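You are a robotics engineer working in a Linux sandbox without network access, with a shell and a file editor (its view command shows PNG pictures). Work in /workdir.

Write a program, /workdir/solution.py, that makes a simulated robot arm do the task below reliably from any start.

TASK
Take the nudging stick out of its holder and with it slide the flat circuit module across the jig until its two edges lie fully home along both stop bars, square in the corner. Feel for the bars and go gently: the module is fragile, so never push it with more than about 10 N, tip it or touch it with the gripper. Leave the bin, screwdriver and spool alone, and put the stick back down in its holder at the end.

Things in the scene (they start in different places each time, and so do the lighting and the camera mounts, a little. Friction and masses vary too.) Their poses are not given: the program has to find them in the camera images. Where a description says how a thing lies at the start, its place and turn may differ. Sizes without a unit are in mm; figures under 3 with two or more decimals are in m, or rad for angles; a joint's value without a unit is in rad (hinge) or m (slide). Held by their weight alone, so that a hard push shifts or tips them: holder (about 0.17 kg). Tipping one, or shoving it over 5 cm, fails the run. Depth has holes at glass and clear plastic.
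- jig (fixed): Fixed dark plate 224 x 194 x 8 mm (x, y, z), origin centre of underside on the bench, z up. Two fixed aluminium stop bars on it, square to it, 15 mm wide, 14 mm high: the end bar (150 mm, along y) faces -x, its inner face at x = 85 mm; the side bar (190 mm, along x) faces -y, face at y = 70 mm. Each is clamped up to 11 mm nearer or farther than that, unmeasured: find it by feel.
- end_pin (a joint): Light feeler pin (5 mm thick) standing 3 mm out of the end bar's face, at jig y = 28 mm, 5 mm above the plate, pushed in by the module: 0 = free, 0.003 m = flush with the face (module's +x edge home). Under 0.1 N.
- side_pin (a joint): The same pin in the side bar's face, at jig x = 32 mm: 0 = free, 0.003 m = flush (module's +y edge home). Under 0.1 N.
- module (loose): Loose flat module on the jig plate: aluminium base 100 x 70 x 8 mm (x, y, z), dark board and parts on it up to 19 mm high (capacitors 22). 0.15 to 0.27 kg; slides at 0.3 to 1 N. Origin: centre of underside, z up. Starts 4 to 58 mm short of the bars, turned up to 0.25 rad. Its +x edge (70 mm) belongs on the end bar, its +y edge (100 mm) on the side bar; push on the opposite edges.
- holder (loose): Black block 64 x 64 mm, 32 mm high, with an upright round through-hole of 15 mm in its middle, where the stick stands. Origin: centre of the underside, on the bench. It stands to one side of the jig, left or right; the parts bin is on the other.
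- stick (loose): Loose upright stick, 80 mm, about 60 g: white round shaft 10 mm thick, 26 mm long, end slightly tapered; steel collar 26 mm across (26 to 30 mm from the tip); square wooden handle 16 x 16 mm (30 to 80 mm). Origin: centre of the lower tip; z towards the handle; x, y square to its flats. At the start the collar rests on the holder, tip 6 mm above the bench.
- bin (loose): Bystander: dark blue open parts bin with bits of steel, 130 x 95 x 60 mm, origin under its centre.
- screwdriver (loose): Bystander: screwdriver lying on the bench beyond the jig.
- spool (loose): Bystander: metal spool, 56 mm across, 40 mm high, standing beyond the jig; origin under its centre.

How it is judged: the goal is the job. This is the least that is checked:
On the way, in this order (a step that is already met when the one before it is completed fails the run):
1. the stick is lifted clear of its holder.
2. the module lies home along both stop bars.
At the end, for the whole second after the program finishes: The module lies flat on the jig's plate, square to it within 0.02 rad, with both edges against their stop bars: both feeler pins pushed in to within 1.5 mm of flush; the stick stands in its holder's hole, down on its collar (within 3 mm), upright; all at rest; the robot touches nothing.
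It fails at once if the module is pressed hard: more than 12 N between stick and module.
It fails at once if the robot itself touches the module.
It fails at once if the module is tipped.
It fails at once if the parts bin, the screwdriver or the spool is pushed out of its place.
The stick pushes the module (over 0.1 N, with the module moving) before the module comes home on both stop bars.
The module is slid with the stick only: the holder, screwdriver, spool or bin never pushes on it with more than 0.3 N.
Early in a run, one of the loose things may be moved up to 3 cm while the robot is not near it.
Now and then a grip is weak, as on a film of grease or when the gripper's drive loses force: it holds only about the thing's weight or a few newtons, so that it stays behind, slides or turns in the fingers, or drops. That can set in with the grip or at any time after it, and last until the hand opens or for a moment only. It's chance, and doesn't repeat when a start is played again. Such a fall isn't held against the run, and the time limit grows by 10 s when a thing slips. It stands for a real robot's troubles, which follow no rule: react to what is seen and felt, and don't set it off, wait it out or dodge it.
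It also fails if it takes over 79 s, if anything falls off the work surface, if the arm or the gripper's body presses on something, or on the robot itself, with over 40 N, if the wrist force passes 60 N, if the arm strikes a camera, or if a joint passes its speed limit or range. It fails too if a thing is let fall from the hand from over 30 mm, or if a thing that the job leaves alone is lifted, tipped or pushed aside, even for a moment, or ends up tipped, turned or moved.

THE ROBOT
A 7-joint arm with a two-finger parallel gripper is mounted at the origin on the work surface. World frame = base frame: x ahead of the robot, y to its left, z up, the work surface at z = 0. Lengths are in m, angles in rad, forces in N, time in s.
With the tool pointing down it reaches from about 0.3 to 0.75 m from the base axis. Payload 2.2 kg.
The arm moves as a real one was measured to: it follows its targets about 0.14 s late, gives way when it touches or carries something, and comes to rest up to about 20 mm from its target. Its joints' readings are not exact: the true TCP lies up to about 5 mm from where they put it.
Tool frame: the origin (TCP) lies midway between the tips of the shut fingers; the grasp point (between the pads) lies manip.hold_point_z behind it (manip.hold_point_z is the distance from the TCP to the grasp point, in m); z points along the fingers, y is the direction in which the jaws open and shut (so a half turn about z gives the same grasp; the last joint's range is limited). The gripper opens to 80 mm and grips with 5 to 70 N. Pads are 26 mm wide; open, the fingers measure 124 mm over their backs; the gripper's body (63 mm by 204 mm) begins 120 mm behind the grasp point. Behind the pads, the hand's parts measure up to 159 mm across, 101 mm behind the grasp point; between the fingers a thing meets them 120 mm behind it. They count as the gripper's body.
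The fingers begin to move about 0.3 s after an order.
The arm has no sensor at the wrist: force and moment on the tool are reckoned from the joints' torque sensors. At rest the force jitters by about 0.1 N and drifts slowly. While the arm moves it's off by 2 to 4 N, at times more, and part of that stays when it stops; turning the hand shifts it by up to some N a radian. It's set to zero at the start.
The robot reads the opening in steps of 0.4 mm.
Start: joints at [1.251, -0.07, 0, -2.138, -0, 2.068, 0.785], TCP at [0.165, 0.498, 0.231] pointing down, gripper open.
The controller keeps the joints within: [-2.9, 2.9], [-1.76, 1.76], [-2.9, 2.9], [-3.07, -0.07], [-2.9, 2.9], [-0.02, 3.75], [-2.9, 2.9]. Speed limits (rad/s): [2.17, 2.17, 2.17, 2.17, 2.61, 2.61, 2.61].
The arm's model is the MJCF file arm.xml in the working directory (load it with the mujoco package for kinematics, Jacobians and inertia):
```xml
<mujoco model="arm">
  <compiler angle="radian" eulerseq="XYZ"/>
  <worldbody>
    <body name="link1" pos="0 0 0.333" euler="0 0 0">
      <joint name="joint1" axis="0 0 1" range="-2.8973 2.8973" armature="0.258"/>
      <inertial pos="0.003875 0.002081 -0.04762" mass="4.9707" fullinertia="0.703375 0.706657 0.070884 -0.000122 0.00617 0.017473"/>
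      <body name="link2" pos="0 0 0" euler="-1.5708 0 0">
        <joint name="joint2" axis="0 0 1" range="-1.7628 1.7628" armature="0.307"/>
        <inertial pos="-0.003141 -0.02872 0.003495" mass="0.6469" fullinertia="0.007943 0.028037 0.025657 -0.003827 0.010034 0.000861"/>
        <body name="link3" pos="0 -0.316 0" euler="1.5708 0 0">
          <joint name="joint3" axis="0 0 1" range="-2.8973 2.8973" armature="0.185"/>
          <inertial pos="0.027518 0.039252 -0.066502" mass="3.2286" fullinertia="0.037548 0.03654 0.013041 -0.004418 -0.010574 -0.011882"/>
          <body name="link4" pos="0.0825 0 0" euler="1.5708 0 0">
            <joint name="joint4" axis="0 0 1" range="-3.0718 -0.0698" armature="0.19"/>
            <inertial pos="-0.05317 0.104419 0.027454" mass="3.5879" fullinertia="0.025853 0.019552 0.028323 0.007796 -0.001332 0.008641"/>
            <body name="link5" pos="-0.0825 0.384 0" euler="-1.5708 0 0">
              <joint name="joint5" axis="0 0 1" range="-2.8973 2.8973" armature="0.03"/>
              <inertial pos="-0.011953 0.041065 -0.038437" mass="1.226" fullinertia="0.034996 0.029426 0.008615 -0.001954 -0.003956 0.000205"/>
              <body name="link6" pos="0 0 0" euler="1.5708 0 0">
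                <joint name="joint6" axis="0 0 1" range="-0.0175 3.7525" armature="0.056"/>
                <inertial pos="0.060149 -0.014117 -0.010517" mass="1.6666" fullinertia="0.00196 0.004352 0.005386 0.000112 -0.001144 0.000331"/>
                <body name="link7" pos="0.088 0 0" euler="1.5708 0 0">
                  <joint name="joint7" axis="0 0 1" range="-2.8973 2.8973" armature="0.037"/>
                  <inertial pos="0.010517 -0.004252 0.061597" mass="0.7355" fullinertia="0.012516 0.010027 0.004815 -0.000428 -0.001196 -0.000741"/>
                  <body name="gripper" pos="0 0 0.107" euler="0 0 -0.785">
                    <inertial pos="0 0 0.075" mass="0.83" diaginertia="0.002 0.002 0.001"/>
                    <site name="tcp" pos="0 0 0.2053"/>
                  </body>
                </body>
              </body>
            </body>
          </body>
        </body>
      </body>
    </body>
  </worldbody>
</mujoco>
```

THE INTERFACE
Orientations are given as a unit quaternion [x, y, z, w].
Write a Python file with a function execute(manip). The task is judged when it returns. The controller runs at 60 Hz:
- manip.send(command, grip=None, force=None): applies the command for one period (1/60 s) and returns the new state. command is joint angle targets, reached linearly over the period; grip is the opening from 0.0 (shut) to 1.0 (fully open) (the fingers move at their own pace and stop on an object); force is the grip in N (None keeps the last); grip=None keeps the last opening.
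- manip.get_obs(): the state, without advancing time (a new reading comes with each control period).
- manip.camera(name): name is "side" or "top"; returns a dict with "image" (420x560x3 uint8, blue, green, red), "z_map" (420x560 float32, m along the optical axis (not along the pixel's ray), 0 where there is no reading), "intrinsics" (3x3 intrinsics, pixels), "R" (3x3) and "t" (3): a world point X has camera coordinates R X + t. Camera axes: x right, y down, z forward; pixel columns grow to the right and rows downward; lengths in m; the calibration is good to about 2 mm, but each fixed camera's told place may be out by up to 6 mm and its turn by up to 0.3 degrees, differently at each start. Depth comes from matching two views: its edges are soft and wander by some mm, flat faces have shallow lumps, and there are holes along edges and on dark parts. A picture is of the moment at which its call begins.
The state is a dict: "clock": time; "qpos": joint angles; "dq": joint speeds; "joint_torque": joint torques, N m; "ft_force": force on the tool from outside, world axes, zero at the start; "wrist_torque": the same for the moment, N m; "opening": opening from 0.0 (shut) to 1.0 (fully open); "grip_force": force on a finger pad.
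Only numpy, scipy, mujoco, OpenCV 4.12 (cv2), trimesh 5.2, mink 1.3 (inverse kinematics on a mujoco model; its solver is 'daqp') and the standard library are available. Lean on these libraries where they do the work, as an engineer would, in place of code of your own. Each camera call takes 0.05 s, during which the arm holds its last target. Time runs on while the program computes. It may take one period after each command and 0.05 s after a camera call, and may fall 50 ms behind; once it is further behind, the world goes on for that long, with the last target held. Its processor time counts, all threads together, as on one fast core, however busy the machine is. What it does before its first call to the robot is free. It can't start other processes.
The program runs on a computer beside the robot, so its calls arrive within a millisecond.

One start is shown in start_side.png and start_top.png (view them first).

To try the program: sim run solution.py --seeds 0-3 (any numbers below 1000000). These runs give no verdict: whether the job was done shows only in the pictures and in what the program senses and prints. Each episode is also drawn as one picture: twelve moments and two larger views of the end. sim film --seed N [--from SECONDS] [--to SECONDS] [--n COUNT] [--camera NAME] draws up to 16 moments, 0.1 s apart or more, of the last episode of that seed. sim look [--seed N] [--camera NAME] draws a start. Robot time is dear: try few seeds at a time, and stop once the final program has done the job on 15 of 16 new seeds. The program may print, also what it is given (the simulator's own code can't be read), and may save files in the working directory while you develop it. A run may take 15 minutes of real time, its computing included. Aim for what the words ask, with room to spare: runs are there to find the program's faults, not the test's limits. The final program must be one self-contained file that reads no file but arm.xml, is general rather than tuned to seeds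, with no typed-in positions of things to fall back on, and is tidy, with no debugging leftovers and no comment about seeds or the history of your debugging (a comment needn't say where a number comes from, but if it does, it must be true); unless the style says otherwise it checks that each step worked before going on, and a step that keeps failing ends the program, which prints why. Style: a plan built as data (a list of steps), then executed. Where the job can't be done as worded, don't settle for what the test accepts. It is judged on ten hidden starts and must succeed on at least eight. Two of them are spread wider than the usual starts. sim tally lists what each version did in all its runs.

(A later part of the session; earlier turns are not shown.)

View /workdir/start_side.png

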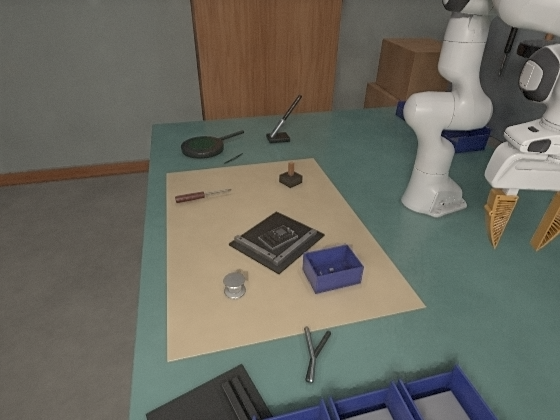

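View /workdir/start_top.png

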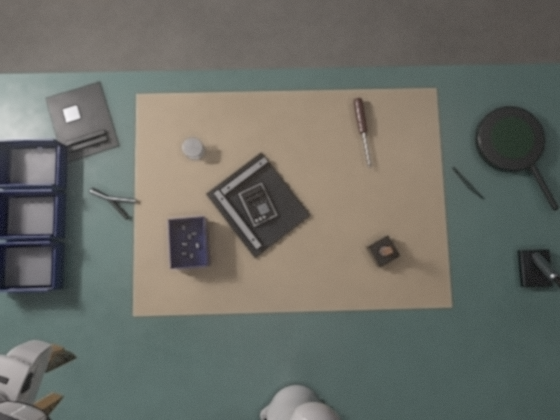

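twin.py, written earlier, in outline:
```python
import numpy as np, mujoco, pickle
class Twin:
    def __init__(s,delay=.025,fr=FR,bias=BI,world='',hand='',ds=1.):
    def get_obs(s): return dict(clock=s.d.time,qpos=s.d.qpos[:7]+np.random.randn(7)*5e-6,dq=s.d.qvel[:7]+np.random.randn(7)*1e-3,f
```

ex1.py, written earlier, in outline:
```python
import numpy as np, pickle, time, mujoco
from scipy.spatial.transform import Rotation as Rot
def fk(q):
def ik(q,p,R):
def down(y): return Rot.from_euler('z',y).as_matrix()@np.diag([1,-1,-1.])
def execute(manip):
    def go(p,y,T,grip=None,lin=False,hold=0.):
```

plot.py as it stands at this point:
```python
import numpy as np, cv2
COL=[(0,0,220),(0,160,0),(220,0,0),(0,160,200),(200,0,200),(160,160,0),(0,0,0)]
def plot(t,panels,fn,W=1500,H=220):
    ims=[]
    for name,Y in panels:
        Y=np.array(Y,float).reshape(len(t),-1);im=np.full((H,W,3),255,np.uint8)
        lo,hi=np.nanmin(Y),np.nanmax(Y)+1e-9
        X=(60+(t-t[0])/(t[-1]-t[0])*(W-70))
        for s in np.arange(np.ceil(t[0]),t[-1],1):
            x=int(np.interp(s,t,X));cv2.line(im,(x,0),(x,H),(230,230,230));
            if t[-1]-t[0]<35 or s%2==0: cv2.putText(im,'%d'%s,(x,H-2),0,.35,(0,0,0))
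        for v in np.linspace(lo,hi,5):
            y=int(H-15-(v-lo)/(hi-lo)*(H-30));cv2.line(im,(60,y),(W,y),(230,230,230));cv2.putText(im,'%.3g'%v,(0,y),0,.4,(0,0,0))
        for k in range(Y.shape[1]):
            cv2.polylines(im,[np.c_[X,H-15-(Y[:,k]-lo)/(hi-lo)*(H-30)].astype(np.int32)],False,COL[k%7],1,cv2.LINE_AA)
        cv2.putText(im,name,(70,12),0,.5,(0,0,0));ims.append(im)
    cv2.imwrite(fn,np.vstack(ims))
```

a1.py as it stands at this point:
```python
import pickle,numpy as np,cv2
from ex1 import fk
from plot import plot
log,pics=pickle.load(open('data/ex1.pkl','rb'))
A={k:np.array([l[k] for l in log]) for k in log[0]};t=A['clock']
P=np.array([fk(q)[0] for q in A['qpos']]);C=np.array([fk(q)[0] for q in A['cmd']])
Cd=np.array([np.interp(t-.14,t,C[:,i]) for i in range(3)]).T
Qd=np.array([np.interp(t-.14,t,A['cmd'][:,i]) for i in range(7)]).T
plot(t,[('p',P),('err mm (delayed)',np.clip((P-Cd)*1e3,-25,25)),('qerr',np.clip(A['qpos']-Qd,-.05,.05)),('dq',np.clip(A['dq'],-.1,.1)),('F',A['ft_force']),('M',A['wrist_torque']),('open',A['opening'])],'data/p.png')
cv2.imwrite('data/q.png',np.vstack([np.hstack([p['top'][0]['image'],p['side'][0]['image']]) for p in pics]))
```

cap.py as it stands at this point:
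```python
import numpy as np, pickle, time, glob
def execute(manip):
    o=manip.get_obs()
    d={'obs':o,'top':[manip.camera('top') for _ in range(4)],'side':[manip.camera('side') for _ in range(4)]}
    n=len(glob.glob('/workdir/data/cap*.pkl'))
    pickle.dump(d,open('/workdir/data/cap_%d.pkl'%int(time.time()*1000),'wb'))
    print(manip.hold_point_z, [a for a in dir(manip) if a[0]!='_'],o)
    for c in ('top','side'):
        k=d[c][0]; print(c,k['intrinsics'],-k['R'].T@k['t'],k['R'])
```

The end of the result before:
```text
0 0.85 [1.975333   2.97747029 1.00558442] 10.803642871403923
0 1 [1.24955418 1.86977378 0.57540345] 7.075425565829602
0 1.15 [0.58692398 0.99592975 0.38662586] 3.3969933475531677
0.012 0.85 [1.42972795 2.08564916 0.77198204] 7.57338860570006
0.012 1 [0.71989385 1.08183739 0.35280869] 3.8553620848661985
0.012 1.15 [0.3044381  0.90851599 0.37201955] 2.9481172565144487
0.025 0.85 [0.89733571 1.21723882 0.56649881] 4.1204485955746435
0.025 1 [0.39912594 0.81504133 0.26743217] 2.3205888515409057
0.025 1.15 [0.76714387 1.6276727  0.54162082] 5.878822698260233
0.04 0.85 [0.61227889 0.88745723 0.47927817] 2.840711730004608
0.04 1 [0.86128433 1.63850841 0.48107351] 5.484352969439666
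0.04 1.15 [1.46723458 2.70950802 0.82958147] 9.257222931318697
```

```bash
cd /workdir; mkdir -p src; cat > src/10_arm.py <<'E'
# ---------------------------------------------------------------- the arm

class Arm:
    """Cartesian motion on top of the arm's soft, sticky joint servo.

    The servo acts as a spring and damper, partly in the joints and partly at the flange. The
    torque wanted for friction, inertia and tracking error is turned into an offset of its target.
    """

    JOINT_STIFFNESS = np.array([40, 30, 50, 25, 35, 25, 10.0])
    JOINT_DAMPING = np.array([4, 6, 5, 5, 3, 2, 1.0])
    FLANGE_STIFFNESS = np.array([400, 400, 400, 15, 15, 15.0])
    FLANGE_DAMPING = np.array([37, 37, 37, 2, 2, 2.0])
    FRICTION = np.array([0.85, 1.48, 0.8, 0.82, 0.6, 0.52, 0.36])
    TORQUE_BIAS = np.array([0.15, -1.37, 0.0, 0.53, 0.0, 0.09, 0.06])
    LAG = 2  # control periods by which the arm trails the reference
    GAIN, DGAIN, IGAIN, FSHARE, LAM, V0 = 1.0, 0.3, 4.0, 0.85, 8.0, 0.008

    def __init__(self, manip, model):
        self.manip, self.model, self.data = manip, model, mujoco.MjData(model)
        self.obs = manip.get_obs()
        q = self.obs["qpos"]
        self.config = mink.Configuration(model, q)
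        self.reach_task = mink.FrameTask("tcp", "site", 1.0, 0.5, lm_damping=1e-3)
        self.posture_task = mink.PostureTask(model, cost=[0, 0, 0.03, 0, 0.01, 0, 0], gain=0.05)
        self.posture_task.set_target(q)
        self.limits = [mink.ConfigurationLimit(model, min_distance_from_limits=0.08),
                       mink.VelocityLimit(model, {f"joint{i}": 0.9 if i < 5 else 1.05 for i in range(1, 8)})]
        self.refs = deque([q.copy()] * (self.LAG + 2), maxlen=self.LAG + 2)
        self.forces = deque([self.obs["ft_force"]], maxlen=30)
        self.trim = np.zeros(7)
        self.grip = 1.0
        self.pos, self.rot = self.pose()

    @property
    def clock(self):
        return self.obs["clock"]

    @property
    def gap(self):
        """Distance between the pads."""
        return self.obs["opening"] * JAW_TRAVEL

    def pose(self):
        """The TCP's position and rotation matrix according to the joint readings."""
        self.data.qpos[:] = self.obs["qpos"]
        mujoco.mj_kinematics(self.model, self.data)
        return self.data.site("tcp").xpos.copy(), self.data.site("tcp").xmat.reshape(3, 3).copy()

    def force(self, periods=3):
        return np.mean(list(self.forces)[-periods:], axis=0)

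    def step(self, pos, rot, trim=True):
        """Follow the given TCP pose for one control period."""
        self.pos, self.rot = pos, rot
        self.reach_task.set_target(mink.SE3.from_rotation_and_translation(mink.SO3.from_matrix(rot), pos))
        for _ in range(2):
            velocity = mink.solve_ik(self.config, [self.reach_task, self.posture_task], DT, "daqp",
                                     damping=1e-6, limits=self.limits)
            self.config.integrate_inplace(velocity, DT)
        self.refs.append(self.config.q)
        refs = np.array(self.refs)
        speeds = np.diff(refs, axis=0) / DT
        acceleration = np.clip((speeds[-1] - speeds[-3]) / (2 * DT), -8, 8)
        error = refs[-2 - self.LAG] - self.obs["qpos"]

        tcp, tool = self.pose()
        mujoco.mj_comPos(self.model, self.data)
        mujoco.mj_crb(self.model, self.data)
        jac, inertial = np.zeros((6, 7)), np.zeros(7)
        mujoco.mj_jac(self.model, self.data, jac[:3], jac[3:], tcp - FLANGE_TO_TCP * tool[:, 2],
                      self.model.body("gripper").id)
        mujoco.mj_mulM(self.model, self.data, inertial, acceleration)
        stiffness = np.diag(self.JOINT_STIFFNESS) + jac.T * self.FLANGE_STIFFNESS @ jac
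        damping = np.diag(self.JOINT_DAMPING) + jac.T * self.FLANGE_DAMPING @ jac

        if trim:
            self.trim += self.IGAIN * DT * stiffness @ np.clip(error, -0.004, 0.004)
            self.trim = np.clip(self.trim, -0.6 * self.FRICTION, 0.6 * self.FRICTION)
        friction = self.FSHARE * self.FRICTION * np.tanh((speeds[-1] + self.LAM * error) / self.V0)
        torque = (self.TORQUE_BIAS + self.trim + friction + inertial + self.GAIN * stiffness @ error
                  + damping @ (speeds[-1] + self.DGAIN * (speeds[0] - self.obs["dq"])))
        target = refs[-1] + np.linalg.solve(stiffness, torque)
        self.obs = self.manip.send(np.clip(target, *self.model.jnt_range.T), grip=self.grip, force=GRIP_FORCE)
        self.forces.append(self.obs["ft_force"])
E
cat > tune.py <<'E'
import numpy as np,mujoco,mink,sys,time
from collections import deque
from twin import *
from ex1 import down
from plot import plot
DT=1/60;FLANGE_TO_TCP=.2053;GRIP_FORCE=40
exec(open('src/10_arm.py').read())
def run(par,dl,fs,seed,pl=False):
    r=np.random.default_rng(seed)
    w=Twin(dl,FR*fs*r.uniform(.85,1.15,7),BI+FR*r.uniform(-.2,.2,7));a=Arm(w,mujoco.MjModel.from_xml_path('arm.xml'))
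    a.GAIN,a.DGAIN,a.IGAIN,a.FSHARE,a.LAM,a.V0=par
    S={'y':1.251};L=[];ends=[];slow=[]
    def go(p,y,T,lin=False,hold=.3):
        p=np.array(p);p0=a.pos;n=int(T*60);H=[p0]*3
        for i in range(1,n+1+int(hold*60)):
            s=min(i/n,1);s=s if lin else s**3*(10-15*s+6*s*s)
            a.step(p0+s*(p-p0),down(S['y']+s*(y-S['y'])));H.append(a.pos);e=(a.pose()[0]-H[-3])*1e3;L.append(np.r_[w.d.time,e,a.obs['dq']])
            if lin: slow.append(e)
        S['y']=y;ends.append(np.linalg.norm(e))
    go([.45,.28,.13],0,1.5);go([.45,.28,.04],0,.8);go([.45,.28,.12],0,.7);go([.5,0,.08],.7,1.3);go([.5,0,.05],.7,.5)
    go([.5,0,.04],.7,1,1);go([.53,.03,.04],.7,3,1);go([.52,.02,.08],.7,.6);go([.35,0,.1],0,1.);go([.5,-.05,.04],-.7,1.2);go([.52,-.08,.04],-.7,2,1,hold=2)
    L=np.array(L)
    if pl:plot(L[:,0],[('e',L[:,1:4]),('dq',np.clip(L[:,4:],-.1,.1))],'data/p.png',H=350)
    return np.mean(ends),np.max(ends),np.sqrt(np.mean(np.square(slow))),np.abs(slow).max(),np.abs(L[:,1:4]).max(),L[-60:,4:].std(0).max()*100
if __name__=='__main__':
  np.set_printoptions(precision=2,suppress=True,linewidth=200)
  from multiprocessing import Pool
  ps=[(1,.3,4,.85,8,.008),(1,.3,4,.85,4,.008),(1,0,4,.85,4,.008),(1.5,.5,4,.85,4,.008),(2,.6,6,.85,4,.008),(2,.6,6,.7,6,.008),(1.5,.5,8,.8,4,.008),(2,.3,6,.85,3,.008),(1.5,.5,0,.9,8,.008),(3,.8,8,.8,4,.008)]
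  cs=[(.028,1,0),(.04,.8,1),(.02,1.25,2)]
  R=np.array(Pool(4).starmap(run,[(p,*c) for p in ps for c in cs])).reshape(len(ps),-1)
  for p,r in zip(ps,R):print(p,r[:6],r[6:12],r[12:])
E
OMP_NUM_THREADS=1 python tune.py
```

```text
(1, 0.3, 4, 0.85, 8, 0.008) [0.51 1.31 0.13 0.6  2.74 0.11] [0.54 1.96 0.2  1.16 3.7  0.11] [0.56 1.06 0.22 1.34 2.8  0.11]
(1, 0.3, 4, 0.85, 4, 0.008) [0.68 1.44 0.16 0.83 2.77 0.11] [0.55 2.07 0.19 0.91 3.7  0.11] [0.74 1.23 0.26 1.48 2.95 0.11]
(1, 0, 4, 0.85, 4, 0.008) [0.73 2.19 0.2  1.02 3.26 0.11] [0.77 3.11 0.26 1.24 4.01 0.11] [0.7  1.53 0.29 1.76 3.08 0.11]
(1.5, 0.5, 4, 0.85, 4, 0.008) [0.52 0.96 0.14 0.66 3.   0.11] [0.49 1.43 0.18 0.75 3.91 0.11] [0.61 1.05 0.19 1.19 2.33 0.11]
(2, 0.6, 6, 0.85, 4, 0.008) [0.42 0.77 0.13 0.69 3.02 0.11] [0.4  0.92 0.18 0.7  4.06 0.11] [0.45 0.87 0.15 0.96 2.12 0.11]
(2, 0.6, 6, 0.7, 6, 0.008) [0.35 0.6  0.13 0.63 2.89 0.11] [0.42 0.73 0.15 0.61 4.15 0.11] [0.4  0.84 0.17 1.24 2.2  0.11]
(1.5, 0.5, 8, 0.8, 4, 0.008) [0.45 0.99 0.16 0.95 3.1  0.11] [0.52 1.44 0.23 1.32 4.13 0.11] [0.47 0.82 0.22 1.29 2.39 0.11]
(2, 0.3, 6, 0.85, 3, 0.008) [0.46 0.84 0.16 0.82 3.48 0.11] [0.53 0.94 0.34 1.4  4.92 0.11] [0.54 1.06 0.2  1.16 2.37 0.11]
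(1.5, 0.5, 0, 0.9, 8, 0.008) [0.49 0.85 0.19 0.77 3.41 0.11] [0.29 0.41 0.16 0.58 3.2  0.11] [0.76 1.25 0.37 1.15 2.74 0.11]
(3, 0.8, 8, 0.8, 4, 0.008) [0.4  1.14 0.13 0.64 3.66 0.11] [  48.52  265.51   77.84  362.68  362.68 1557.52] [0.41 0.74 0.13 0.8  2.16 0.11]
```

```bash
cd /workdir; cat > src/00_head.py <<'E'
"""Slide the circuit module into the jig's corner with the nudging stick, then put the stick back."""

from collections import deque
from dataclasses import dataclass, replace
from itertools import product

import cv2
import mink
import mujoco
import numpy as np
from scipy.optimize import least_squares
from scipy.spatial.transform import Rotation
from scipy.special import expit

cv2.setNumThreads(1)

DT = 1 / 60
UP = np.array([0.0, 0.0, 1.0])

FLANGE_TO_TCP = 0.2053
JAW_TRAVEL = 0.080
GRIP_FORCE = 40.0

PLATE = np.array([0.224, 0.194, 0.008])
BAR_WIDTH, BAR_HEIGHT = 0.015, 0.014
BAR_FACES = np.array([0.085, 0.070])  # nominal; index 0 is the end bar, 1 the side bar
PINS = np.array([0.028, 0.032])  # each bar's feeler pin, measured along that bar
MODULE = np.array([0.100, 0.070, 0.008])
HOLDER = np.array([0.064, 0.064, 0.032])
SHAFT_RADIUS, COLLAR_RADIUS, HANDLE_WIDTH = 0.005, 0.013, 0.016
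SHAFT_END, COLLAR_END, STICK_LENGTH = 0.026, 0.030, 0.080  # measured from the tip
SEATED_TIP = HOLDER[2] - SHAFT_END


class StepFailed(Exception):
    """A step did not do its work; the message says why."""


# ---------------------------------------------------------------- geometry

def turn(axis, angle):
    return Rotation.from_euler(axis, angle).as_matrix()


def wrap(angle, period):
    return (angle + period / 2) % period - period / 2


def unit(vector):
    return vector / np.linalg.norm(vector)


def pointing_down(yaw):
    return turn("z", yaw) @ np.diag([1.0, -1.0, -1.0])


@dataclass
class Frame:
    pos: np.ndarray
    rot: np.ndarray

    @classmethod
    def flat(cls, x, y, yaw, z=0.0):
        c, s = np.cos(yaw), np.sin(yaw)
        return cls(np.array([x, y, z]), np.array([[c, -s, 0], [s, c, 0], [0, 0, 1.0]]))

    @property
    def yaw(self):
        return np.arctan2(self.rot[1, 0], self.rot[0, 0])

    def __call__(self, points):
        return np.asarray(points) @ self.rot.T + self.pos

    def __mul__(self, other):
        return Frame(self(other.pos), self.rot @ other.rot)

    def inverse(self):
        return Frame(-self.rot.T @ self.pos, self.rot.T)


E
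cat > src/20_vision.py <<'E'
# ---------------------------------------------------------------- cameras

class Camera:
    """A fixed camera, with its told pose corrected so that the bench is level at z = 0."""

    def __init__(self, manip, name, blur):
        self.manip, self.name, self.blur = manip, name, blur
        shot = self.capture(3)
        self.intrinsics, self.rot = shot["intrinsics"], shot["R"]
        self.centre = -shot["R"].T @ shot["t"]
        rows, cols = np.indices(self.depth.shape)
        self.rays = np.stack([cols, rows, np.ones_like(cols)], -1) @ np.linalg.inv(self.intrinsics).T
        self.level()
        self.backdrop = self.image

    def capture(self, count):
        """Average a few pictures into self.image and self.depth."""
        shots = [self.manip.camera(self.name) for _ in range(count)]
        self.image = np.mean([shot["image"] for shot in shots], axis=0, dtype=np.float32)
        depths = np.array([shot["z_map"] for shot in shots])
        self.depth = depths.sum(0) / np.maximum((depths > 0).sum(0), 1).astype(np.float32)
        return shots[0]

    def cloud(self, stride=1):
        """World points and colours of the pixels that have a depth."""
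        depth, rays, image = (a[::stride, ::stride] for a in (self.depth, self.rays, self.image))
        valid = depth > 0
        return (rays[valid] * depth[valid, None]) @ self.rot + self.centre, image[valid]

    def level(self):
        points, _ = self.cloud(2)
        points = points[(abs(points[:, 0] - 0.5) < 0.27) & (abs(points[:, 1]) < 0.45)]
        basis, plane = np.c_[points[:, :2], np.ones(len(points))], np.zeros(3)
        for band in (0.02, 0.008, 0.005, 0.004, 0.004):
            near = abs(points[:, 2] - basis @ plane) < band
            plane = np.linalg.lstsq(basis[near], points[near, 2], rcond=None)[0]
        self.rot = self.rot @ Rotation.from_rotvec([plane[1], -plane[0], 0]).as_matrix()
        self.centre = self.centre - UP * (plane @ [*self.centre[:2], 1])

    def project(self, points):
        image = (np.asarray(points) - self.centre) @ (self.intrinsics @ self.rot).T
        return image[..., :2] / image[..., 2:]

    def overhead(self, frame, half_size, cell, height):
        """Height and grey maps (rows along the frame's y) of a level patch about the frame."""
        xs, ys = (np.arange(-round(half / cell), round(half / cell) + 1) * cell for half in half_size)
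        grid = np.stack(np.broadcast_arrays(xs, ys[:, None], height), -1)
        pixels = self.project(frame(grid)).astype(np.float32)
        depth = np.where(self.depth > 0, self.depth, cv2.medianBlur(cv2.dilate(self.depth, None), 5))
        heights = np.where(depth > 0, self.centre[2] + depth * (self.rays @ self.rot[:, 2]), 0)
        maps = (heights.astype(np.float32), cv2.cvtColor(self.image, cv2.COLOR_BGR2GRAY))
        return [cv2.remap(m, pixels, None, cv2.INTER_LINEAR) for m in maps], grid


def search(maps, grid, templates, radius, yaws, allowed=None):
    """Best (x, y, yaw, score) of a pattern in overhead maps; templates(x, y) gives one per map."""
    cell = grid[0, 1, 0] - grid[0, 0, 0]
    n = int(radius / cell)
    y, x = np.mgrid[-n:n + 1, -n:n + 1] * cell
    best = (0, 0, 0, -np.inf)
    for yaw in yaws:
        c, s = np.cos(yaw), np.sin(yaw)
        score = sum(cv2.filter2D(m, -1, (t / abs(t).sum()).astype(np.float32), borderType=cv2.BORDER_REPLICATE)
                    for m, t in zip(maps, templates(c * x + s * y, c * y - s * x)))
        if allowed is not None:
            score = np.where(allowed, score, -np.inf)
        at = np.unravel_index(score.argmax(), score.shape)
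        if score[at] > best[3]:
            best = (*grid[at][:2], yaw, score[at])
    return best


def outside(x, y, size):
    """How far points lie outside a centred rectangle; negative inside."""
    return np.maximum(abs(x) - size[0] / 2, abs(y) - size[1] / 2)


def contrast(inner, outer):
    return inner / inner.sum() - outer / outer.sum()


# ---------------------------------------------------------------- fitting solids to pictures

@dataclass
class Solid:
    """A convex solid. Each face (vertex indices) has its own shade; without faces it has one."""
    vertices: np.ndarray
    faces: tuple = ()


BOX_FACES = ([4, 5, 7, 6], [0, 1, 5, 4], [2, 3, 7, 6], [0, 2, 6, 4], [1, 3, 7, 5])


def box(frame, size, bottom=0.0, faces=BOX_FACES):
    corners = np.array([(x, y, z) for z, y, x in product((0, 1), (-0.5, 0.5), (-0.5, 0.5))])
    return Solid(frame(corners * size + bottom * UP), faces)


def cylinder(frame, radius, bottom, top):
    angles = np.arange(10) * np.pi / 5
    return Solid(frame([(radius * np.cos(a), radius * np.sin(a), z) for z in (bottom, top) for a in angles]))


def stick_solids(stick):
    """Shaft, collar and handle."""
    return [cylinder(stick, SHAFT_RADIUS, 0.0, SHAFT_END), cylinder(stick, COLLAR_RADIUS, SHAFT_END, COLLAR_END),
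            box(stick, (HANDLE_WIDTH, HANDLE_WIDTH, STICK_LENGTH - COLLAR_END), COLLAR_END)]


class Patch:
    """Chosen pixels of a camera's picture, to be explained by solids in front of a background."""

    def __init__(self, camera, mask, weights=(1, 1, 1), use_backdrop=False):
        rows, cols = np.nonzero(mask)
        if len(rows) < 30:
            raise StepFailed(f"the {camera.name} camera cannot see the place to be measured")
        self.camera = camera
        self.pixels = np.array([cols, rows], np.float32)
        self.colours = camera.image[rows, cols] * np.float32(weights)
        self.known = camera.backdrop[rows, cols] * np.float32(weights) * use_backdrop
        u, v = (self.pixels - self.pixels.min(1)[:, None]) / (np.ptp(self.pixels, axis=1)[:, None] + 1)
        knots = (0, 1) if use_backdrop else (0, 0.5, 1)
        self.background = np.array([np.maximum(1 - abs(u - a) / knots[1], 0) * np.maximum(1 - abs(v - b) / knots[1], 0)
                                    for a, b in product(knots, knots)])

    def cover(self, corners):
        """The share of each pixel that the blurred convex hull of the image points covers."""
        hull = cv2.convexHull(corners.astype(np.float32))[:, 0]
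        edges = np.roll(hull, -1, axis=0) - hull
        normals = edges[:, ::-1] * np.float32([-1, 1]) / (np.hypot(*edges.T)[:, None] + 1e-9)
        depth = normals @ self.pixels - (normals * hull).sum(1)[:, None]
        widths = (normals @ hull.T - (normals * hull).sum(1)[:, None]).max(1)
        inside, slope = depth.min(0), np.float32(1.7 / self.camera.blur)
        return expit(inside * slope) - expit((inside - widths.min()) * slope)

    def residual(self, solids):
        """What the solids, listed from back to front and shaded to suit, leave unexplained."""
        clear, layers = np.ones(self.pixels.shape[1], np.float32), []
        for solid in solids[::-1]:
            corners, middle = self.camera.project(solid.vertices), solid.vertices.mean(0)
            outline = self.cover(corners)
            layers.append(outline * clear)
            for face in solid.faces:
                a, b, _, c = solid.vertices[face]
                normal = np.cross(b - a, c - a)
                if (normal @ (a - middle)) * (normal @ (self.camera.centre - a)) > 0:
                    layers.append(self.cover(corners[face]) * clear)
            clear = clear * (1 - outline)
        basis = np.vstack([*layers, self.background * clear]).astype(float)
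        wanted = self.colours - self.known * clear[:, None]
        shades = np.linalg.solve(basis @ basis.T + 0.003 * np.eye(len(basis)), basis @ wanted)
        return wanted - basis.T @ shades


def around(camera, solids, margin):
    """Mask of the pixels within a margin (in pixels) of the solids."""
    mask = np.zeros(camera.depth.shape, np.uint8)
    for solid in solids:
        cv2.fillConvexPoly(mask, cv2.convexHull(camera.project(solid.vertices).round().astype(np.int32)), 1)
    shape = cv2.getStructuringElement(cv2.MORPH_ELLIPSE, (2 * abs(margin) + 1,) * 2)
    return (cv2.dilate if margin > 0 else cv2.erode)(mask, shape) > 0


def fit(patches, scene, guess, spread, rounds=8):
    """Adjust the parameters of scene(parameters, camera), known to about `spread`, to the patches.

    Returns them and the remaining root mean square colour error.
    """
    guess, spread = np.asarray(guess, float), np.asarray(spread, float)

    def errors(scaled):
        parts = [patch.residual(scene(guess + scaled * spread, patch.camera)).ravel() for patch in patches]
        return np.concatenate([*parts, 20 * scaled])

    def slopes(scaled):
        base = errors(scaled)
        return np.transpose([(errors(scaled + step) - base) / 0.02 for step in 0.02 * np.eye(len(guess))])

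    result = least_squares(errors, np.zeros(len(guess)), slopes, loss="soft_l1", f_scale=15,
                           max_nfev=rounds, xtol=0.01, ftol=1e-3)
    return guess + result.x * spread, np.sqrt(np.mean(result.fun ** 2))


# ---------------------------------------------------------------- finding things

@dataclass
class Layout:
    """The jig in the world; the bars' faces and the module's (x, y, yaw) in the jig's frame."""
    jig: Frame
    faces: np.ndarray
    module: np.ndarray

    def corners(self):
        signs = np.array([(1, 1, 0), (1, -1, 0), (-1, 1, 0), (-1, -1, 0)])
        return Frame.flat(*self.module)(signs * MODULE / 2)[:, :2]

    def gaps(self):
        """Distance from each bar to the module's nearest corner."""
        return self.faces - self.corners().max(0)

    def shortfall(self):
        """Distance of the module's centre from home, towards each bar."""
        return self.faces - MODULE[:2] / 2 - self.module[:2]

    def solids(self):
        """End bar, side bar, the module's base and its board."""
        end, side = self.faces + BAR_WIDTH / 2
        module = self.jig * Frame.flat(*self.module, PLATE[2])
        return [box(self.jig * Frame.flat(end, END_BAR_MIDDLE, 0), (BAR_WIDTH, 0.150, BAR_HEIGHT), PLATE[2]),
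                box(self.jig * Frame.flat(SIDE_BAR_MIDDLE, side, 0), (0.190, BAR_WIDTH, BAR_HEIGHT), PLATE[2]),
                box(module, MODULE), box(module, BOARD, MODULE[2], faces=())]


END_BAR_MIDDLE, SIDE_BAR_MIDDLE = -0.010, 0.0
BOARD = np.array([0.092, 0.062, 0.002])


def bench_maps(top, height):
    """Overhead maps of the bench within the arm's reach; brightness is relative to the bench's."""
    (heights, grey), grid = top.overhead(Frame.flat(0.52, 0, 0), (0.34, 0.56), 0.004, height)
    return heights, grey / np.median(grey), grid + [0.52, 0, 0]


def find_jig(top):
    """The jig, with its bars located and the module not yet."""
    heights, grey, grid = bench_maps(top, PLATE[2])
    plate_like = (heights > 0.004) & (heights < 0.035)

    def plate(x, y):
        edge = outside(x, y, PLATE)
        return [contrast((edge < 0) & (edge > -0.04), (edge > 0) & (edge < 0.016))]

    *pose, score = search([np.float32(plate_like)], grid, plate, 0.17, np.arange(0, np.pi, 0.08))
    if score < 0.25:
        raise StepFailed("the jig is not in sight")

    def plate_scene(p, camera):
        return [box(Frame.flat(*p), PLATE, faces=())]

    def bars(pose):
        (heights, _), grid = top.overhead(Frame.flat(*pose), PLATE[:2] / 2, 0.001, PLATE[2] + BAR_HEIGHT)
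        faces, rise = np.zeros(2), 0.0
        for axis, (image, along) in enumerate(((heights, grid[0, :, 0]), (heights.T, grid[:, 0, 1]))):
            profile = np.convolve(np.percentile(image[30:-30], 20, axis=0), np.ones(15) / 15, "same")
            profile[abs(along - BAR_WIDTH / 2 - BAR_FACES[axis]) > 0.016] = 0
            faces[axis], rise = along[profile.argmax()] - BAR_WIDTH / 2, rise + profile.max()
        return rise, Layout(Frame.flat(*pose), faces, np.zeros(3))

    outline = plate_scene(pose, top)
    rim = around(top, outline, 4) & ~around(top, outline, -3)
    pose, _ = fit([Patch(top, rim)], plate_scene, pose, (0.004, 0.004, 0.04))
    return max((bars(pose + [0, 0, half]) for half in (0, np.pi)), key=lambda found: found[0])[1]


def find_module(top, layout):
    """The layout with the module located, and the bars measured again in the same picture."""
    (heights, grey), grid = top.overhead(layout.jig, (0.14, 0.13), 0.002, PLATE[2] + MODULE[2])
    free = (grid[..., :2] < layout.faces).all(-1) & (outside(grid[..., 0], grid[..., 1], PLATE) < -0.003)
    raised = np.clip((heights - PLATE[2]) / MODULE[2], 0, 1) * free
    bright = np.clip(grey / np.median(grey[free]) - 1, 0, 1) * free

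    def module(x, y):
        edge = outside(x, y, MODULE)
        return [contrast(edge < 0, (edge > 0) & (edge < 0.010)),
                contrast(abs(edge + 0.002) < 0.002, abs(abs(edge + 0.002) - 0.006) < 0.002)]

    allowed = (grid[..., :2] < layout.faces - MODULE[:2] / 2 + 0.004).all(-1)
    *pose, score = search([np.float32(raised), np.float32(bright)], grid, module, 0.075,
                          np.arange(-0.75, 0.76, 0.05), allowed)
    if score < 0.3 or np.mean(heights[free] > 0.12) > 0.1:
        raise StepFailed("the module is not in sight on the jig")

    def moved(p):
        return Layout(layout.jig * Frame.flat(0, 0, p[5]), p[3:5], p[:3])

    guess = np.r_[pose, layout.faces, 0]
    solids = moved(guess).solids()
    mask = around(top, solids, 3) & ~around(top, solids[3:], -1) & around(top, [box(layout.jig, PLATE)], -2)
    found, error = fit([Patch(top, mask)], lambda p, camera: moved(p).solids(), guess,
                       (0.003, 0.003, 0.05, 0.003, 0.003, 0.01))
    DBG("module", score, error, found - guess)
    return moved(found)


def spot_holder(top):
    """Rough (x, y, yaw) of the holder: a dark square block of its height."""
    heights, grey, grid = bench_maps(top, HOLDER[2])
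    block = (heights > 0.6 * HOLDER[2]) & (heights < 0.12)
    dark_top = (abs(heights - HOLDER[2]) < 0.006) & (grey < 0.7)

    def holder(x, y):
        edge = outside(x, y, HOLDER)
        return [contrast(edge < 0, (edge > 0) & (edge < 0.016)), np.float32((edge < -0.003) & (edge > -0.015))]

    *pose, score = search([np.float32(block), np.float32(dark_top)], grid, holder, 0.07,
                          np.arange(0, np.pi / 2, 0.1), np.hypot(grid[..., 0], grid[..., 1]) < 0.8)
    DBG("holder", score)
    if score < 0.75:
        raise StepFailed("the holder is not in sight")
    return np.array(pose)


def holder_solids(pose, stick_yaw):
    """The holder and, unless stick_yaw is None, the collar and handle of the stick standing in it."""
    solids = [box(Frame.flat(*pose), HOLDER)]
    if stick_yaw is None:
        return solids + [cylinder(Frame.flat(*pose), 0.0075, HOLDER[2], HOLDER[2])]
    return solids + stick_solids(Frame.flat(*pose[:2], stick_yaw, SEATED_TIP))[1:]


def fit_holder(camera, pose, stick_yaw):
    for margin in (5, 3):
        patch = Patch(camera, around(camera, holder_solids(pose, stick_yaw), margin))
        pose, _ = fit([patch], lambda p, camera: holder_solids(p, stick_yaw), pose, (0.004, 0.004, 0.1), rounds=5)
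    return pose


def handle_yaw(cameras, holder):
    """The turn of the handle's flats, for the stick standing in the holder."""
    patches = [Patch(camera, around(camera, holder_solids(holder, 0.0)[2:], 3)) for camera in cameras]

    def scene(p, camera):
        nudge = p[1:3] if camera is cameras[0] else p[3:5]
        return holder_solids(holder, None)[:1] + holder_solids(holder + [*nudge, 0], p[0])[1:]

    fits = [fit(patches, scene, (yaw, 0, 0, 0, 0), (0.4, *[0.0015] * 4), rounds=5) for yaw in np.arange(3) * np.pi / 6]
    DBG("yaw", [(np.r_[wrap(f[0][0], np.pi/2), f[0][1:]*1e3], f[1]) for f in fits])
    return min(fits, key=lambda found: found[1])[0][0]


E
cat > off.py <<'E'
import pickle,glob,time,numpy as np
np.set_printoptions(precision=4,suppress=True,linewidth=200)
for f in ('00_head','20_vision'): exec(open(f'src/{f}.py').read())
def DBG(*a): print('   ',*a)
class Fake:
    def __init__(s,d): s.d=d;s.i=0
    def camera(s,n): s.i+=1;return s.d[n][s.i%len(s.d[n])]
def draw(cam,solids,r,s=400,c=None):
    c=np.round(cam.project(np.vstack([x.vertices for x in solids]).mean(0) if c is None else c));k=s/(2*r)
    im=cv2.resize(cv2.getRectSubPix(cam.image.astype(np.uint8),(2*r,2*r),(c[0]+.5,c[1]+.5)),(s,s),interpolation=cv2.INTER_CUBIC)
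    for x in solids:
        p=((cam.project(x.vertices)-c-.5)*k+s/2-.5)
        cv2.polylines(im,[cv2.convexHull(np.int32(p*16))]+[np.int32(p[f]*16) for f in x.faces[:1]],True,(0,255,0),1,cv2.LINE_AA,4)
    return im
if __name__=='__main__':
  rows=[]
  for f in sorted(glob.glob('data/cap*.pkl')):
    m=Fake(pickle.load(open(f,'rb')));T=[time.process_time()];tk=lambda:T.append(time.process_time())
    top,side=Camera(m,'top',1.1),Camera(m,'side',.5);tk()
    L=find_jig(top);tk();L=find_module(top,L);tk();h=spot_holder(top);tk();h=fit_holder(top,h,0.);hs=fit_holder(side,h,0.);tk()
    side.centre[:2]+=h[:2]-hs[:2];y=handle_yaw([top,side],h);tk()
    print(L.jig.pos,L.jig.yaw,L.faces,L.module,L.gaps(),'holder',h,hs-h,np.diff(T))
    rows.append(np.hstack([draw(top,[box(L.jig,PLATE)]+L.solids(),55),draw(side,L.solids(),45),draw(top,holder_solids(h,y),20),draw(side,holder_solids(h,y),22)]))
  cv2.imwrite('data/p.png',np.vstack(rows))
E
OMP_NUM_THREADS=1 python off.py
```

View /workdir/data/p.png

```text
    module 0.64666754 14.527109669882597 [ 0.0001  0.0009 -0.0174  0.0011  0.0018  0.0018]
    holder 1.3286757
    yaw [(array([-0.4169,  0.1897,  1.8237, -0.3659, -0.1514]), np.float64(9.947218148457116)), (array([-0.4958,  0.0885,  1.8489, -0.4688, -0.0659]), np.float64(9.763091911751827)), (array([-0.5062,  0.207 ,  1.8201, -0.5333, -0.3216]), np.float64(9.718407912504942))]
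[0.5067 0.0391 0.    ] 0.13283258129469286 [0.0766 0.0663] [-0.0019  0.0029  0.2326] [0.0218 0.0178] holder [0.4583 0.3318 1.3719] [-0.0014  0.0057 -0.0061] [0.0576 0.1161 0.1793 0.0815 0.0799 0.171 ]
    module 0.6574288 9.39668087437509 [ 0.0018 -0.0004 -0.0106  0.0032 -0.0014 -0.0033]
    holder 1.3543179
    yaw [(array([-0.0337,  0.2029,  2.4172, -0.5496, -0.4426]), np.float64(9.03404190454419)), (array([-0.0417,  0.1237,  2.3814, -0.5221, -0.4535]), np.float64(9.072717180745736)), (array([ 0.7098,  0.2516,  2.7422, -0.416 , -0.2998]), np.float64(18.48960234629993))]
[ 0.507  -0.0474  0.    ] -0.7788406711873304 [0.0937 0.0811] [ 0.0098 -0.0064 -0.1606] [0.0289 0.0449] holder [0.4823 0.2425 1.5003] [-0.0039 -0.0023 -0.005 ] [0.0584 0.123  0.1842 0.0743 0.0836 0.1851]
    module 0.72666365 9.463589945554679 [ 0.0002  0.0011  0.0252  0.0009  0.0014 -0.0075]
    holder 1.3139541
    yaw [(array([-0.0961,  0.8661, -0.0966,  0.7335,  0.1351]), np.float64(8.551679862147939)), (array([-0.6218,  0.6632,  0.0041,  0.7315,  0.4573]), np.float64(7.633265004388251)), (array([-0.4627,  0.5704,  0.0695,  0.6225,  0.8566]), np.float64(7.224942311960627))]
[0.5321 0.0293 0.    ] -0.6574050797866612 [0.0874 0.0759] [-0.0018  0.0031  0.0752] [0.0368 0.0342] holder [ 0.5201 -0.2569  1.2646] [ 0.0042  0.0032 -0.0043] [0.0273 0.1212 0.1496 0.0778 0.0805 0.1706]
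    module 0.5563366 10.757218954022143 [ 0.0007 -0.0017  0.0223  0.0009  0.0004  0.0022]
    holder 1.3545794
    yaw [(array([-0.1534,  1.5317, -0.1651,  0.4247,  0.8103]), np.float64(7.478457043326193)), (array([-0.5364,  1.0508, -0.2542,  0.1641,  0.3847]), np.float64(8.18189002806062)), (array([-0.3568,  1.3403, -0.2651,  0.3314,  1.2074]), np.float64(7.335694580089716))]
[0.479  0.1201 0.    ] 0.719055984706417 [0.0844 0.0589] [-0.0013  0.0023 -0.0277] [0.0347 0.0202] holder [ 0.4836 -0.2027  1.3449] [ 0.0032 -0.0048 -0.0048] [0.0245 0.1159 0.1566 0.0728 0.083  0.1796]
```

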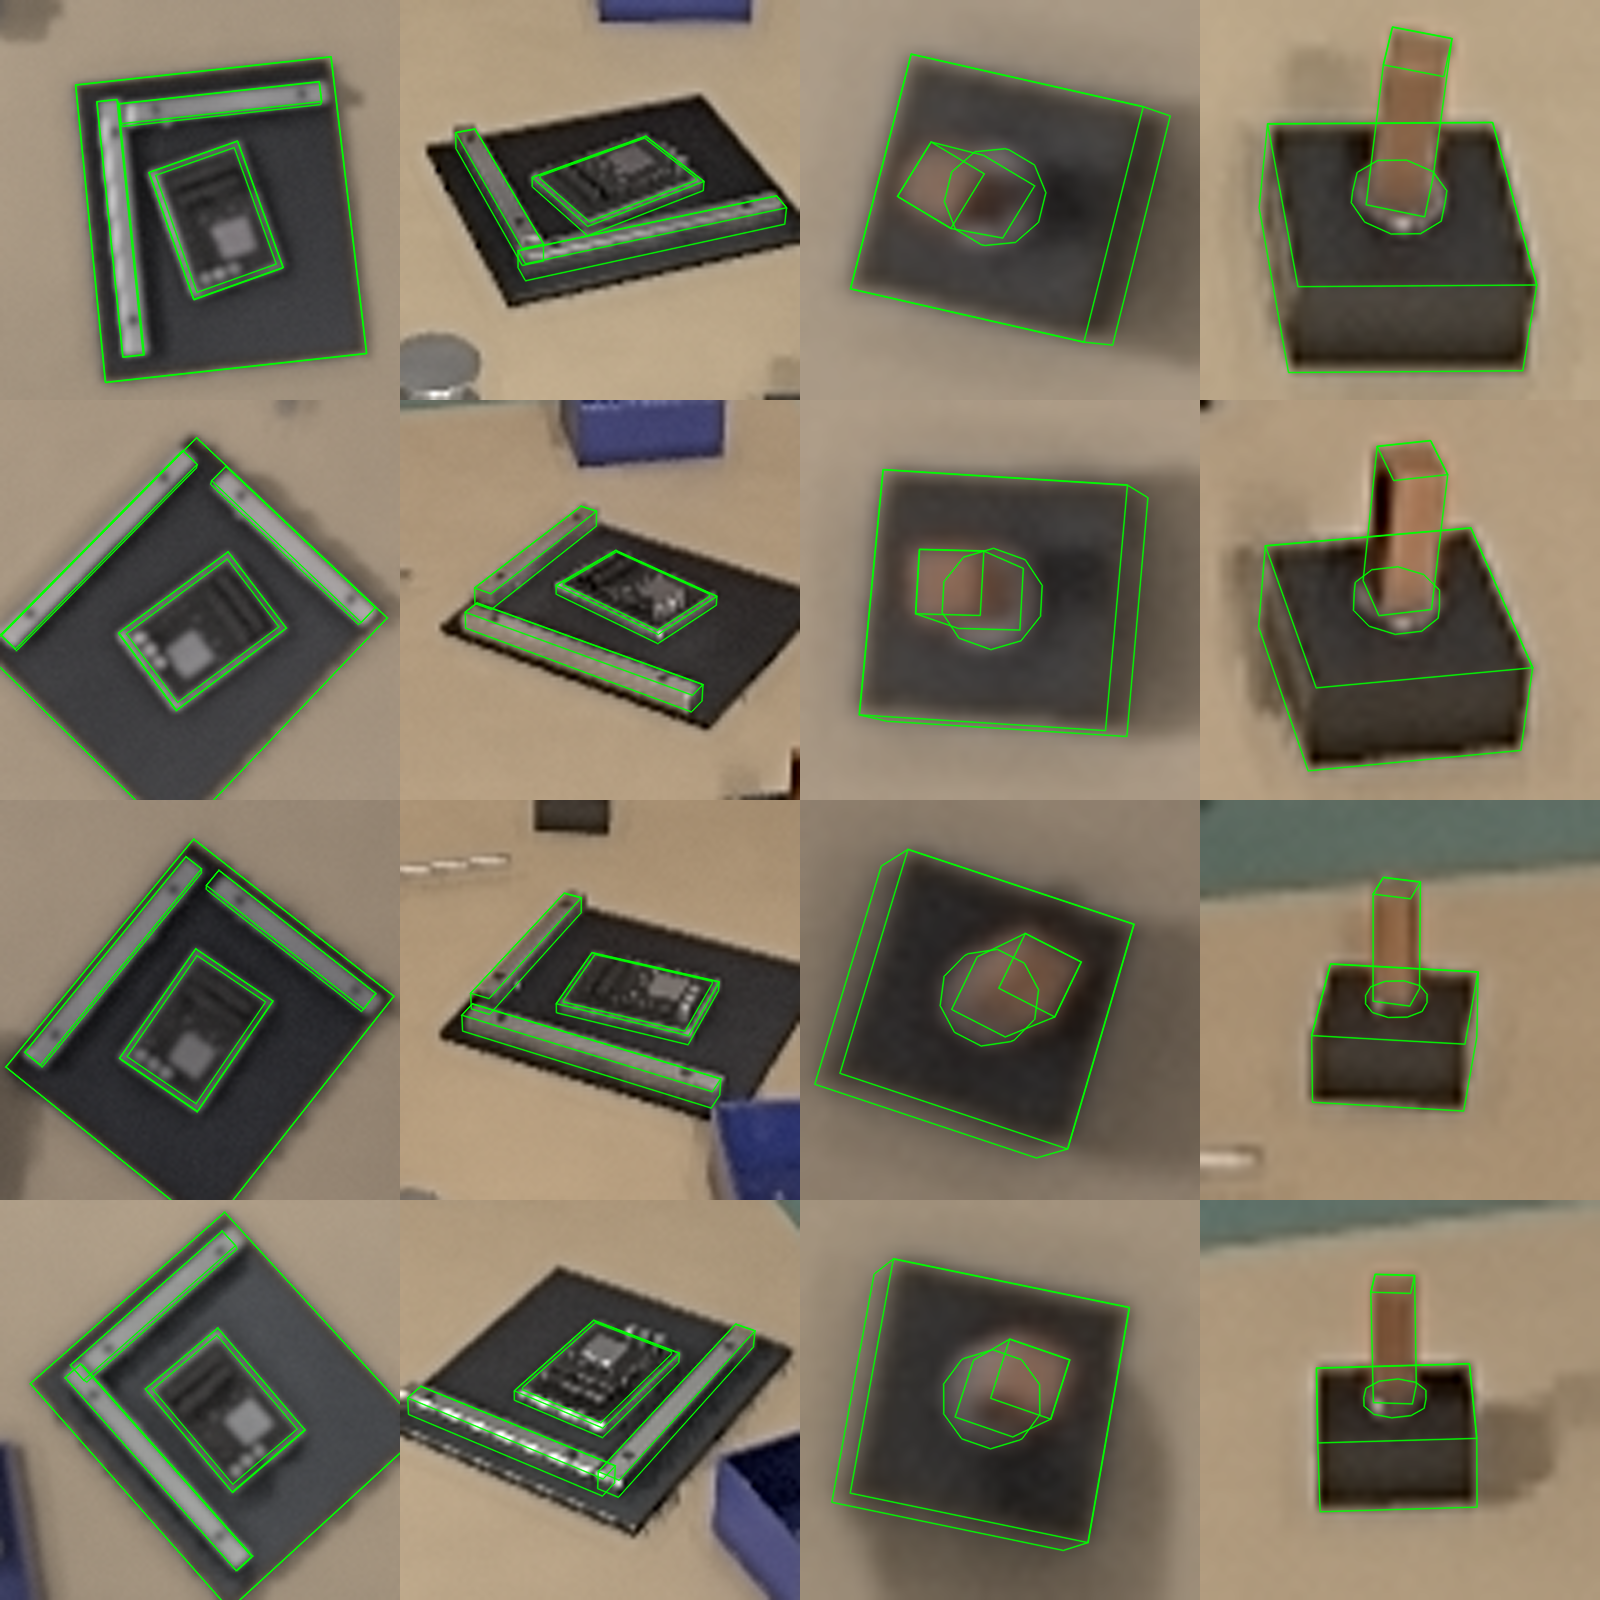

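```bash
cd /workdir; sed -i 's/= 1.0, 0.3, 4.0, 0.85, 8.0, 0.008/= 1.5, 0.4, 4.0, 0.75, 7.0, 0.008/' src/10_arm.py
cat > src/dbg.py <<'E'

import pickle as _pk, time as _tm
_LOG=[];_PICS=[];_NOTES=[];_ARM=[None]
np.set_printoptions(precision=4,suppress=True,linewidth=200)
def DBG(*a): print('  %.1f'%(_LOG[-1]['clock'] if _LOG else 0),*a)
_execute=execute
class _Tap:
    def __init__(s,m): s.m=m;s.hold_point_z=m.hold_point_z
    def get_obs(s): return s.m.get_obs()
    def send(s,c,**k):
        o=s.m.send(c,**k);a=_ARM[0];_LOG.append(dict(o,cmd=c,ref=a.pos,refq=a.refs[-1]));return o
    def camera(s,n):
        c=s.m.camera(n);_PICS.append((n,len(_LOG),s.m.get_obs(),c));return c
_init=Arm.__init__
def _i(s,*a): _init(s,*a);_ARM[0]=s
Arm.__init__=_i
def execute(manip):
    try: _execute(_Tap(manip))
    finally:
        n='/workdir/data/run_%d.pkl'%(_tm.time()*1000%1e9);print(n);_pk.dump((_LOG,_PICS),open(n,'wb'))
E
cat > src/ex2.py <<'E'
def execute(manip):
    a=Arm(manip,mujoco.MjModel.from_xml_path('arm.xml'))
    top,side=Camera(manip,'top',1.1),Camera(manip,'side',.5)
    L=find_module(top,find_jig(top));h=fit_holder(top,spot_holder(top),0.);hs=fit_holder(side,h,0.)
    side.centre[:2]+=h[:2]-hs[:2];y=wrap(handle_yaw([top,side],h),np.pi/2);print(h,hs,y,L)
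    def go(p,R,T,hold=.3,lin=False,F=None):
        p0,R0=a.pos,a.rot;w=Rotation.from_matrix(R@R0.T).as_rotvec();n=int(T*60);f0=a.force(10)
        for i in range(1,n+1+int(hold*60)):
            s=min(i/n,1);s=s if lin else s**3*(10-15*s+6*s*s)
            a.step(p0+s*(p-p0),Rotation.from_rotvec(w*s).as_matrix()@R0,trim=F is None)
            if F and a.force()[2]-f0[2]>F: DBG('touch',a.pose()[0],a.pos);return
        DBG('err',(a.pose()[0]-p)*1e3)
    def pic(): top.capture(2);side.capture(2)
    H=np.r_[h[:2],0];a.grip=.6
    go(H+[0,0,.13],turn('y',-.4)@pointing_down(.2),2.5);pic()
    go(H+[0,0,.11],pointing_down(y),1);pic()
    go(H+[0,0,.042],pointing_down(y),.9);pic();a.grip=0
    go(a.pos,a.rot,.9);DBG('gap',a.gap,a.obs['grip_force']);pic()
    go(H+[0,0,.11],a.rot,.8);pic()
    go(np.array([.33,0,.11]),pointing_down(.4),1.5);pic()
    P=L.jig([L.module[0],L.module[1]-.065,0])
    go(P+[0,0,.09],pointing_down(L.jig.yaw),1.2,0);go(P+[0,0,.055],a.rot,.6);go(P+[0,0,.035],a.rot,2,lin=True,F=3.5)
    go(P+[0,0,.11],a.rot,.8,0);go(H+[0,0,.11],pointing_down(y),1.5);pic()
    go(H+[0,0,.075],a.rot,.6);go(H+[0,0,.036],a.rot,2.5,lin=True,F=3.5);a.grip=.6;go(a.pose()[0],a.rot,.6)
    go(H+[0,0,.13],turn('y',-.4)@pointing_down(.2),1.5) if 0 else go(H+[0,0,.13],a.rot,.8)
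E
cat src/00_head.py src/10_arm.py src/20_vision.py src/ex2.py src/dbg.py > dev.py; sim run dev.py --seeds 1-2
```

```text
seed 1: ran (23.27 s, 0.64 s of it while the program computed)
  peaks (forces smoothed over 0.04 s; joint_speed as a share of its limit): {'wrist_N': 17.88, 'joint_speed': 0.81}
  printed:
      0.0 module 0.5587449 10.759233989348854 [ 0.0007 -0.0018  0.0223  0.0009  0.0004  0.0024]
      0.0 holder 1.3433355
      0.0 yaw [(array([-0.1508,  1.5324, -0.165 ,  0.4403,  0.7813]), np.float64(7.414321039270462)), (array([-0.548 ,  1.0906, -0.1666,  0.1839,  0.3532]), np.float64(8.198837748698782)), (array([-0.3597,  1.3311, -0.249 ,  0.3125,  1.1637]), np.float64(7.278990734198214))]
    [ 0.4835 -0.2026  1.3452] [ 0.487  -0.2074  1.3397] -0.3597484628152998 Layout(jig=Frame(pos=array([0.4788, 0.1202, 0.    ]), rot=array([[ 0.7524, -0.6588,  0.    ],
           [ 0.6588,  0.7524,  0.    ],
           [ 0.    ,  0.    ,  1.    ]])), faces=array([0.0844, 0.0589]), module=array([-0.0013,  0.0022, -0.0277]))
      3.7 err [-0.5278  0.2563 -0.1074]
      5.2 err [0.0716 0.2283 0.0321]
      6.6 err [0.2344 0.2182 0.5213]
      8.0 err [0.2316 0.2434 0.3828]
      8.0 gap 0.015741614906832298 4.296821728348732
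      9.3 err [ 0.1804  0.3918 -0.4237]
      11.3 err [ 0.3206 -0.1209 -0.171 ]
      12.7 err [-1.0687 -0.1948 -0.0945]
      13.6 err [ 0.0665 -0.0667 -0.0187]
      15.9 err [ 0.1491 -0.074   0.2854]
      16.7 err [-0.154  -0.0419 -1.6317]
      18.5 err [-0.107   0.473   0.0695]
      19.6 err [ 2.2244 -0.5567  6.9822]
      20.0 touch [ 0.4858 -0.2032  0.0812] [ 0.4835 -0.2026  0.0698]
      20.9 err [ 0.5096 -0.2064  1.7586]
      22.0 err [-0.0033  0.4292 -0.6894]
    /workdir/data/run_218210997.pkl
seed 2: ran (23.62 s, 0.68 s of it while the program computed)
  peaks (forces smoothed over 0.04 s; joint_speed as a share of its limit): {'wrist_N': 5.5, 'joint_speed': 0.82}
  printed:
      0.0 module 0.7255235 9.41034373773215 [ 0.0002  0.001   0.0252  0.0019  0.0014 -0.0075]
      0.0 holder 1.3100631
      0.0 yaw [(array([-0.0942,  0.908 , -0.1125,  0.702 ,  0.0573]), np.float64(8.554728511818583)), (array([-0.6243,  0.6776,  0.0074,  0.6835,  0.3879]), np.float64(7.65466742657332)), (array([-0.4704,  0.5939,  0.075 ,  0.5916,  0.6946]), np.float64(7.276700747022712))]
    [ 0.5199 -0.2567  1.264 ] [ 0.5243 -0.254   1.2598] -0.4704378624650576 Layout(jig=Frame(pos=array([0.5319, 0.0295, 0.    ]), rot=array([[ 0.7916,  0.611 ,  0.    ],
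           [-0.611 ,  0.7916,  0.    ],
           [ 0.    ,  0.    ,  1.    ]])), faces=array([0.0874, 0.0759]), module=array([-0.0018,  0.003 ,  0.0752]))
      3.7 err [-0.5203  0.1667 -0.0787]
      5.2 err [0.187  0.466  0.2283]
      6.6 err [0.2709 0.297  0.6028]
      8.0 err [0.3004 0.3118 0.4115]
      8.0 gap 0.0139527950310559 39.99910004080448
      9.3 err [ 0.1888  0.4351 -0.481 ]
      11.3 err [ 0.2644 -0.0207 -0.223 ]
      12.7 err [-0.7603  0.6576 -0.1145]
      13.6 err [ 0.0992  0.1278 -0.0389]
      14.5 touch [ 0.493  -0.0185  0.0489] [ 0.4926 -0.0185  0.0462]
      15.3 err [-0.3504  0.1573 -1.6034]
      17.1 err [-0.1799  0.323   0.12  ]
      18.2 err [ 0.1366  0.1229 -0.0381]
      20.2 touch [ 0.5204 -0.2569  0.0469] [ 0.5199 -0.2567  0.043 ]
      21.1 err [-0.0461  0.1727 -0.5144]
      22.2 err [ 0.2047  0.2859 -0.2517]
    /workdir/data/run_218205180.pkl
seed 1 drawn, picture: /workdir/pics/film_7_1.png
seed 2 drawn, picture: /workdir/pics/film_7_2.png
2 run
```

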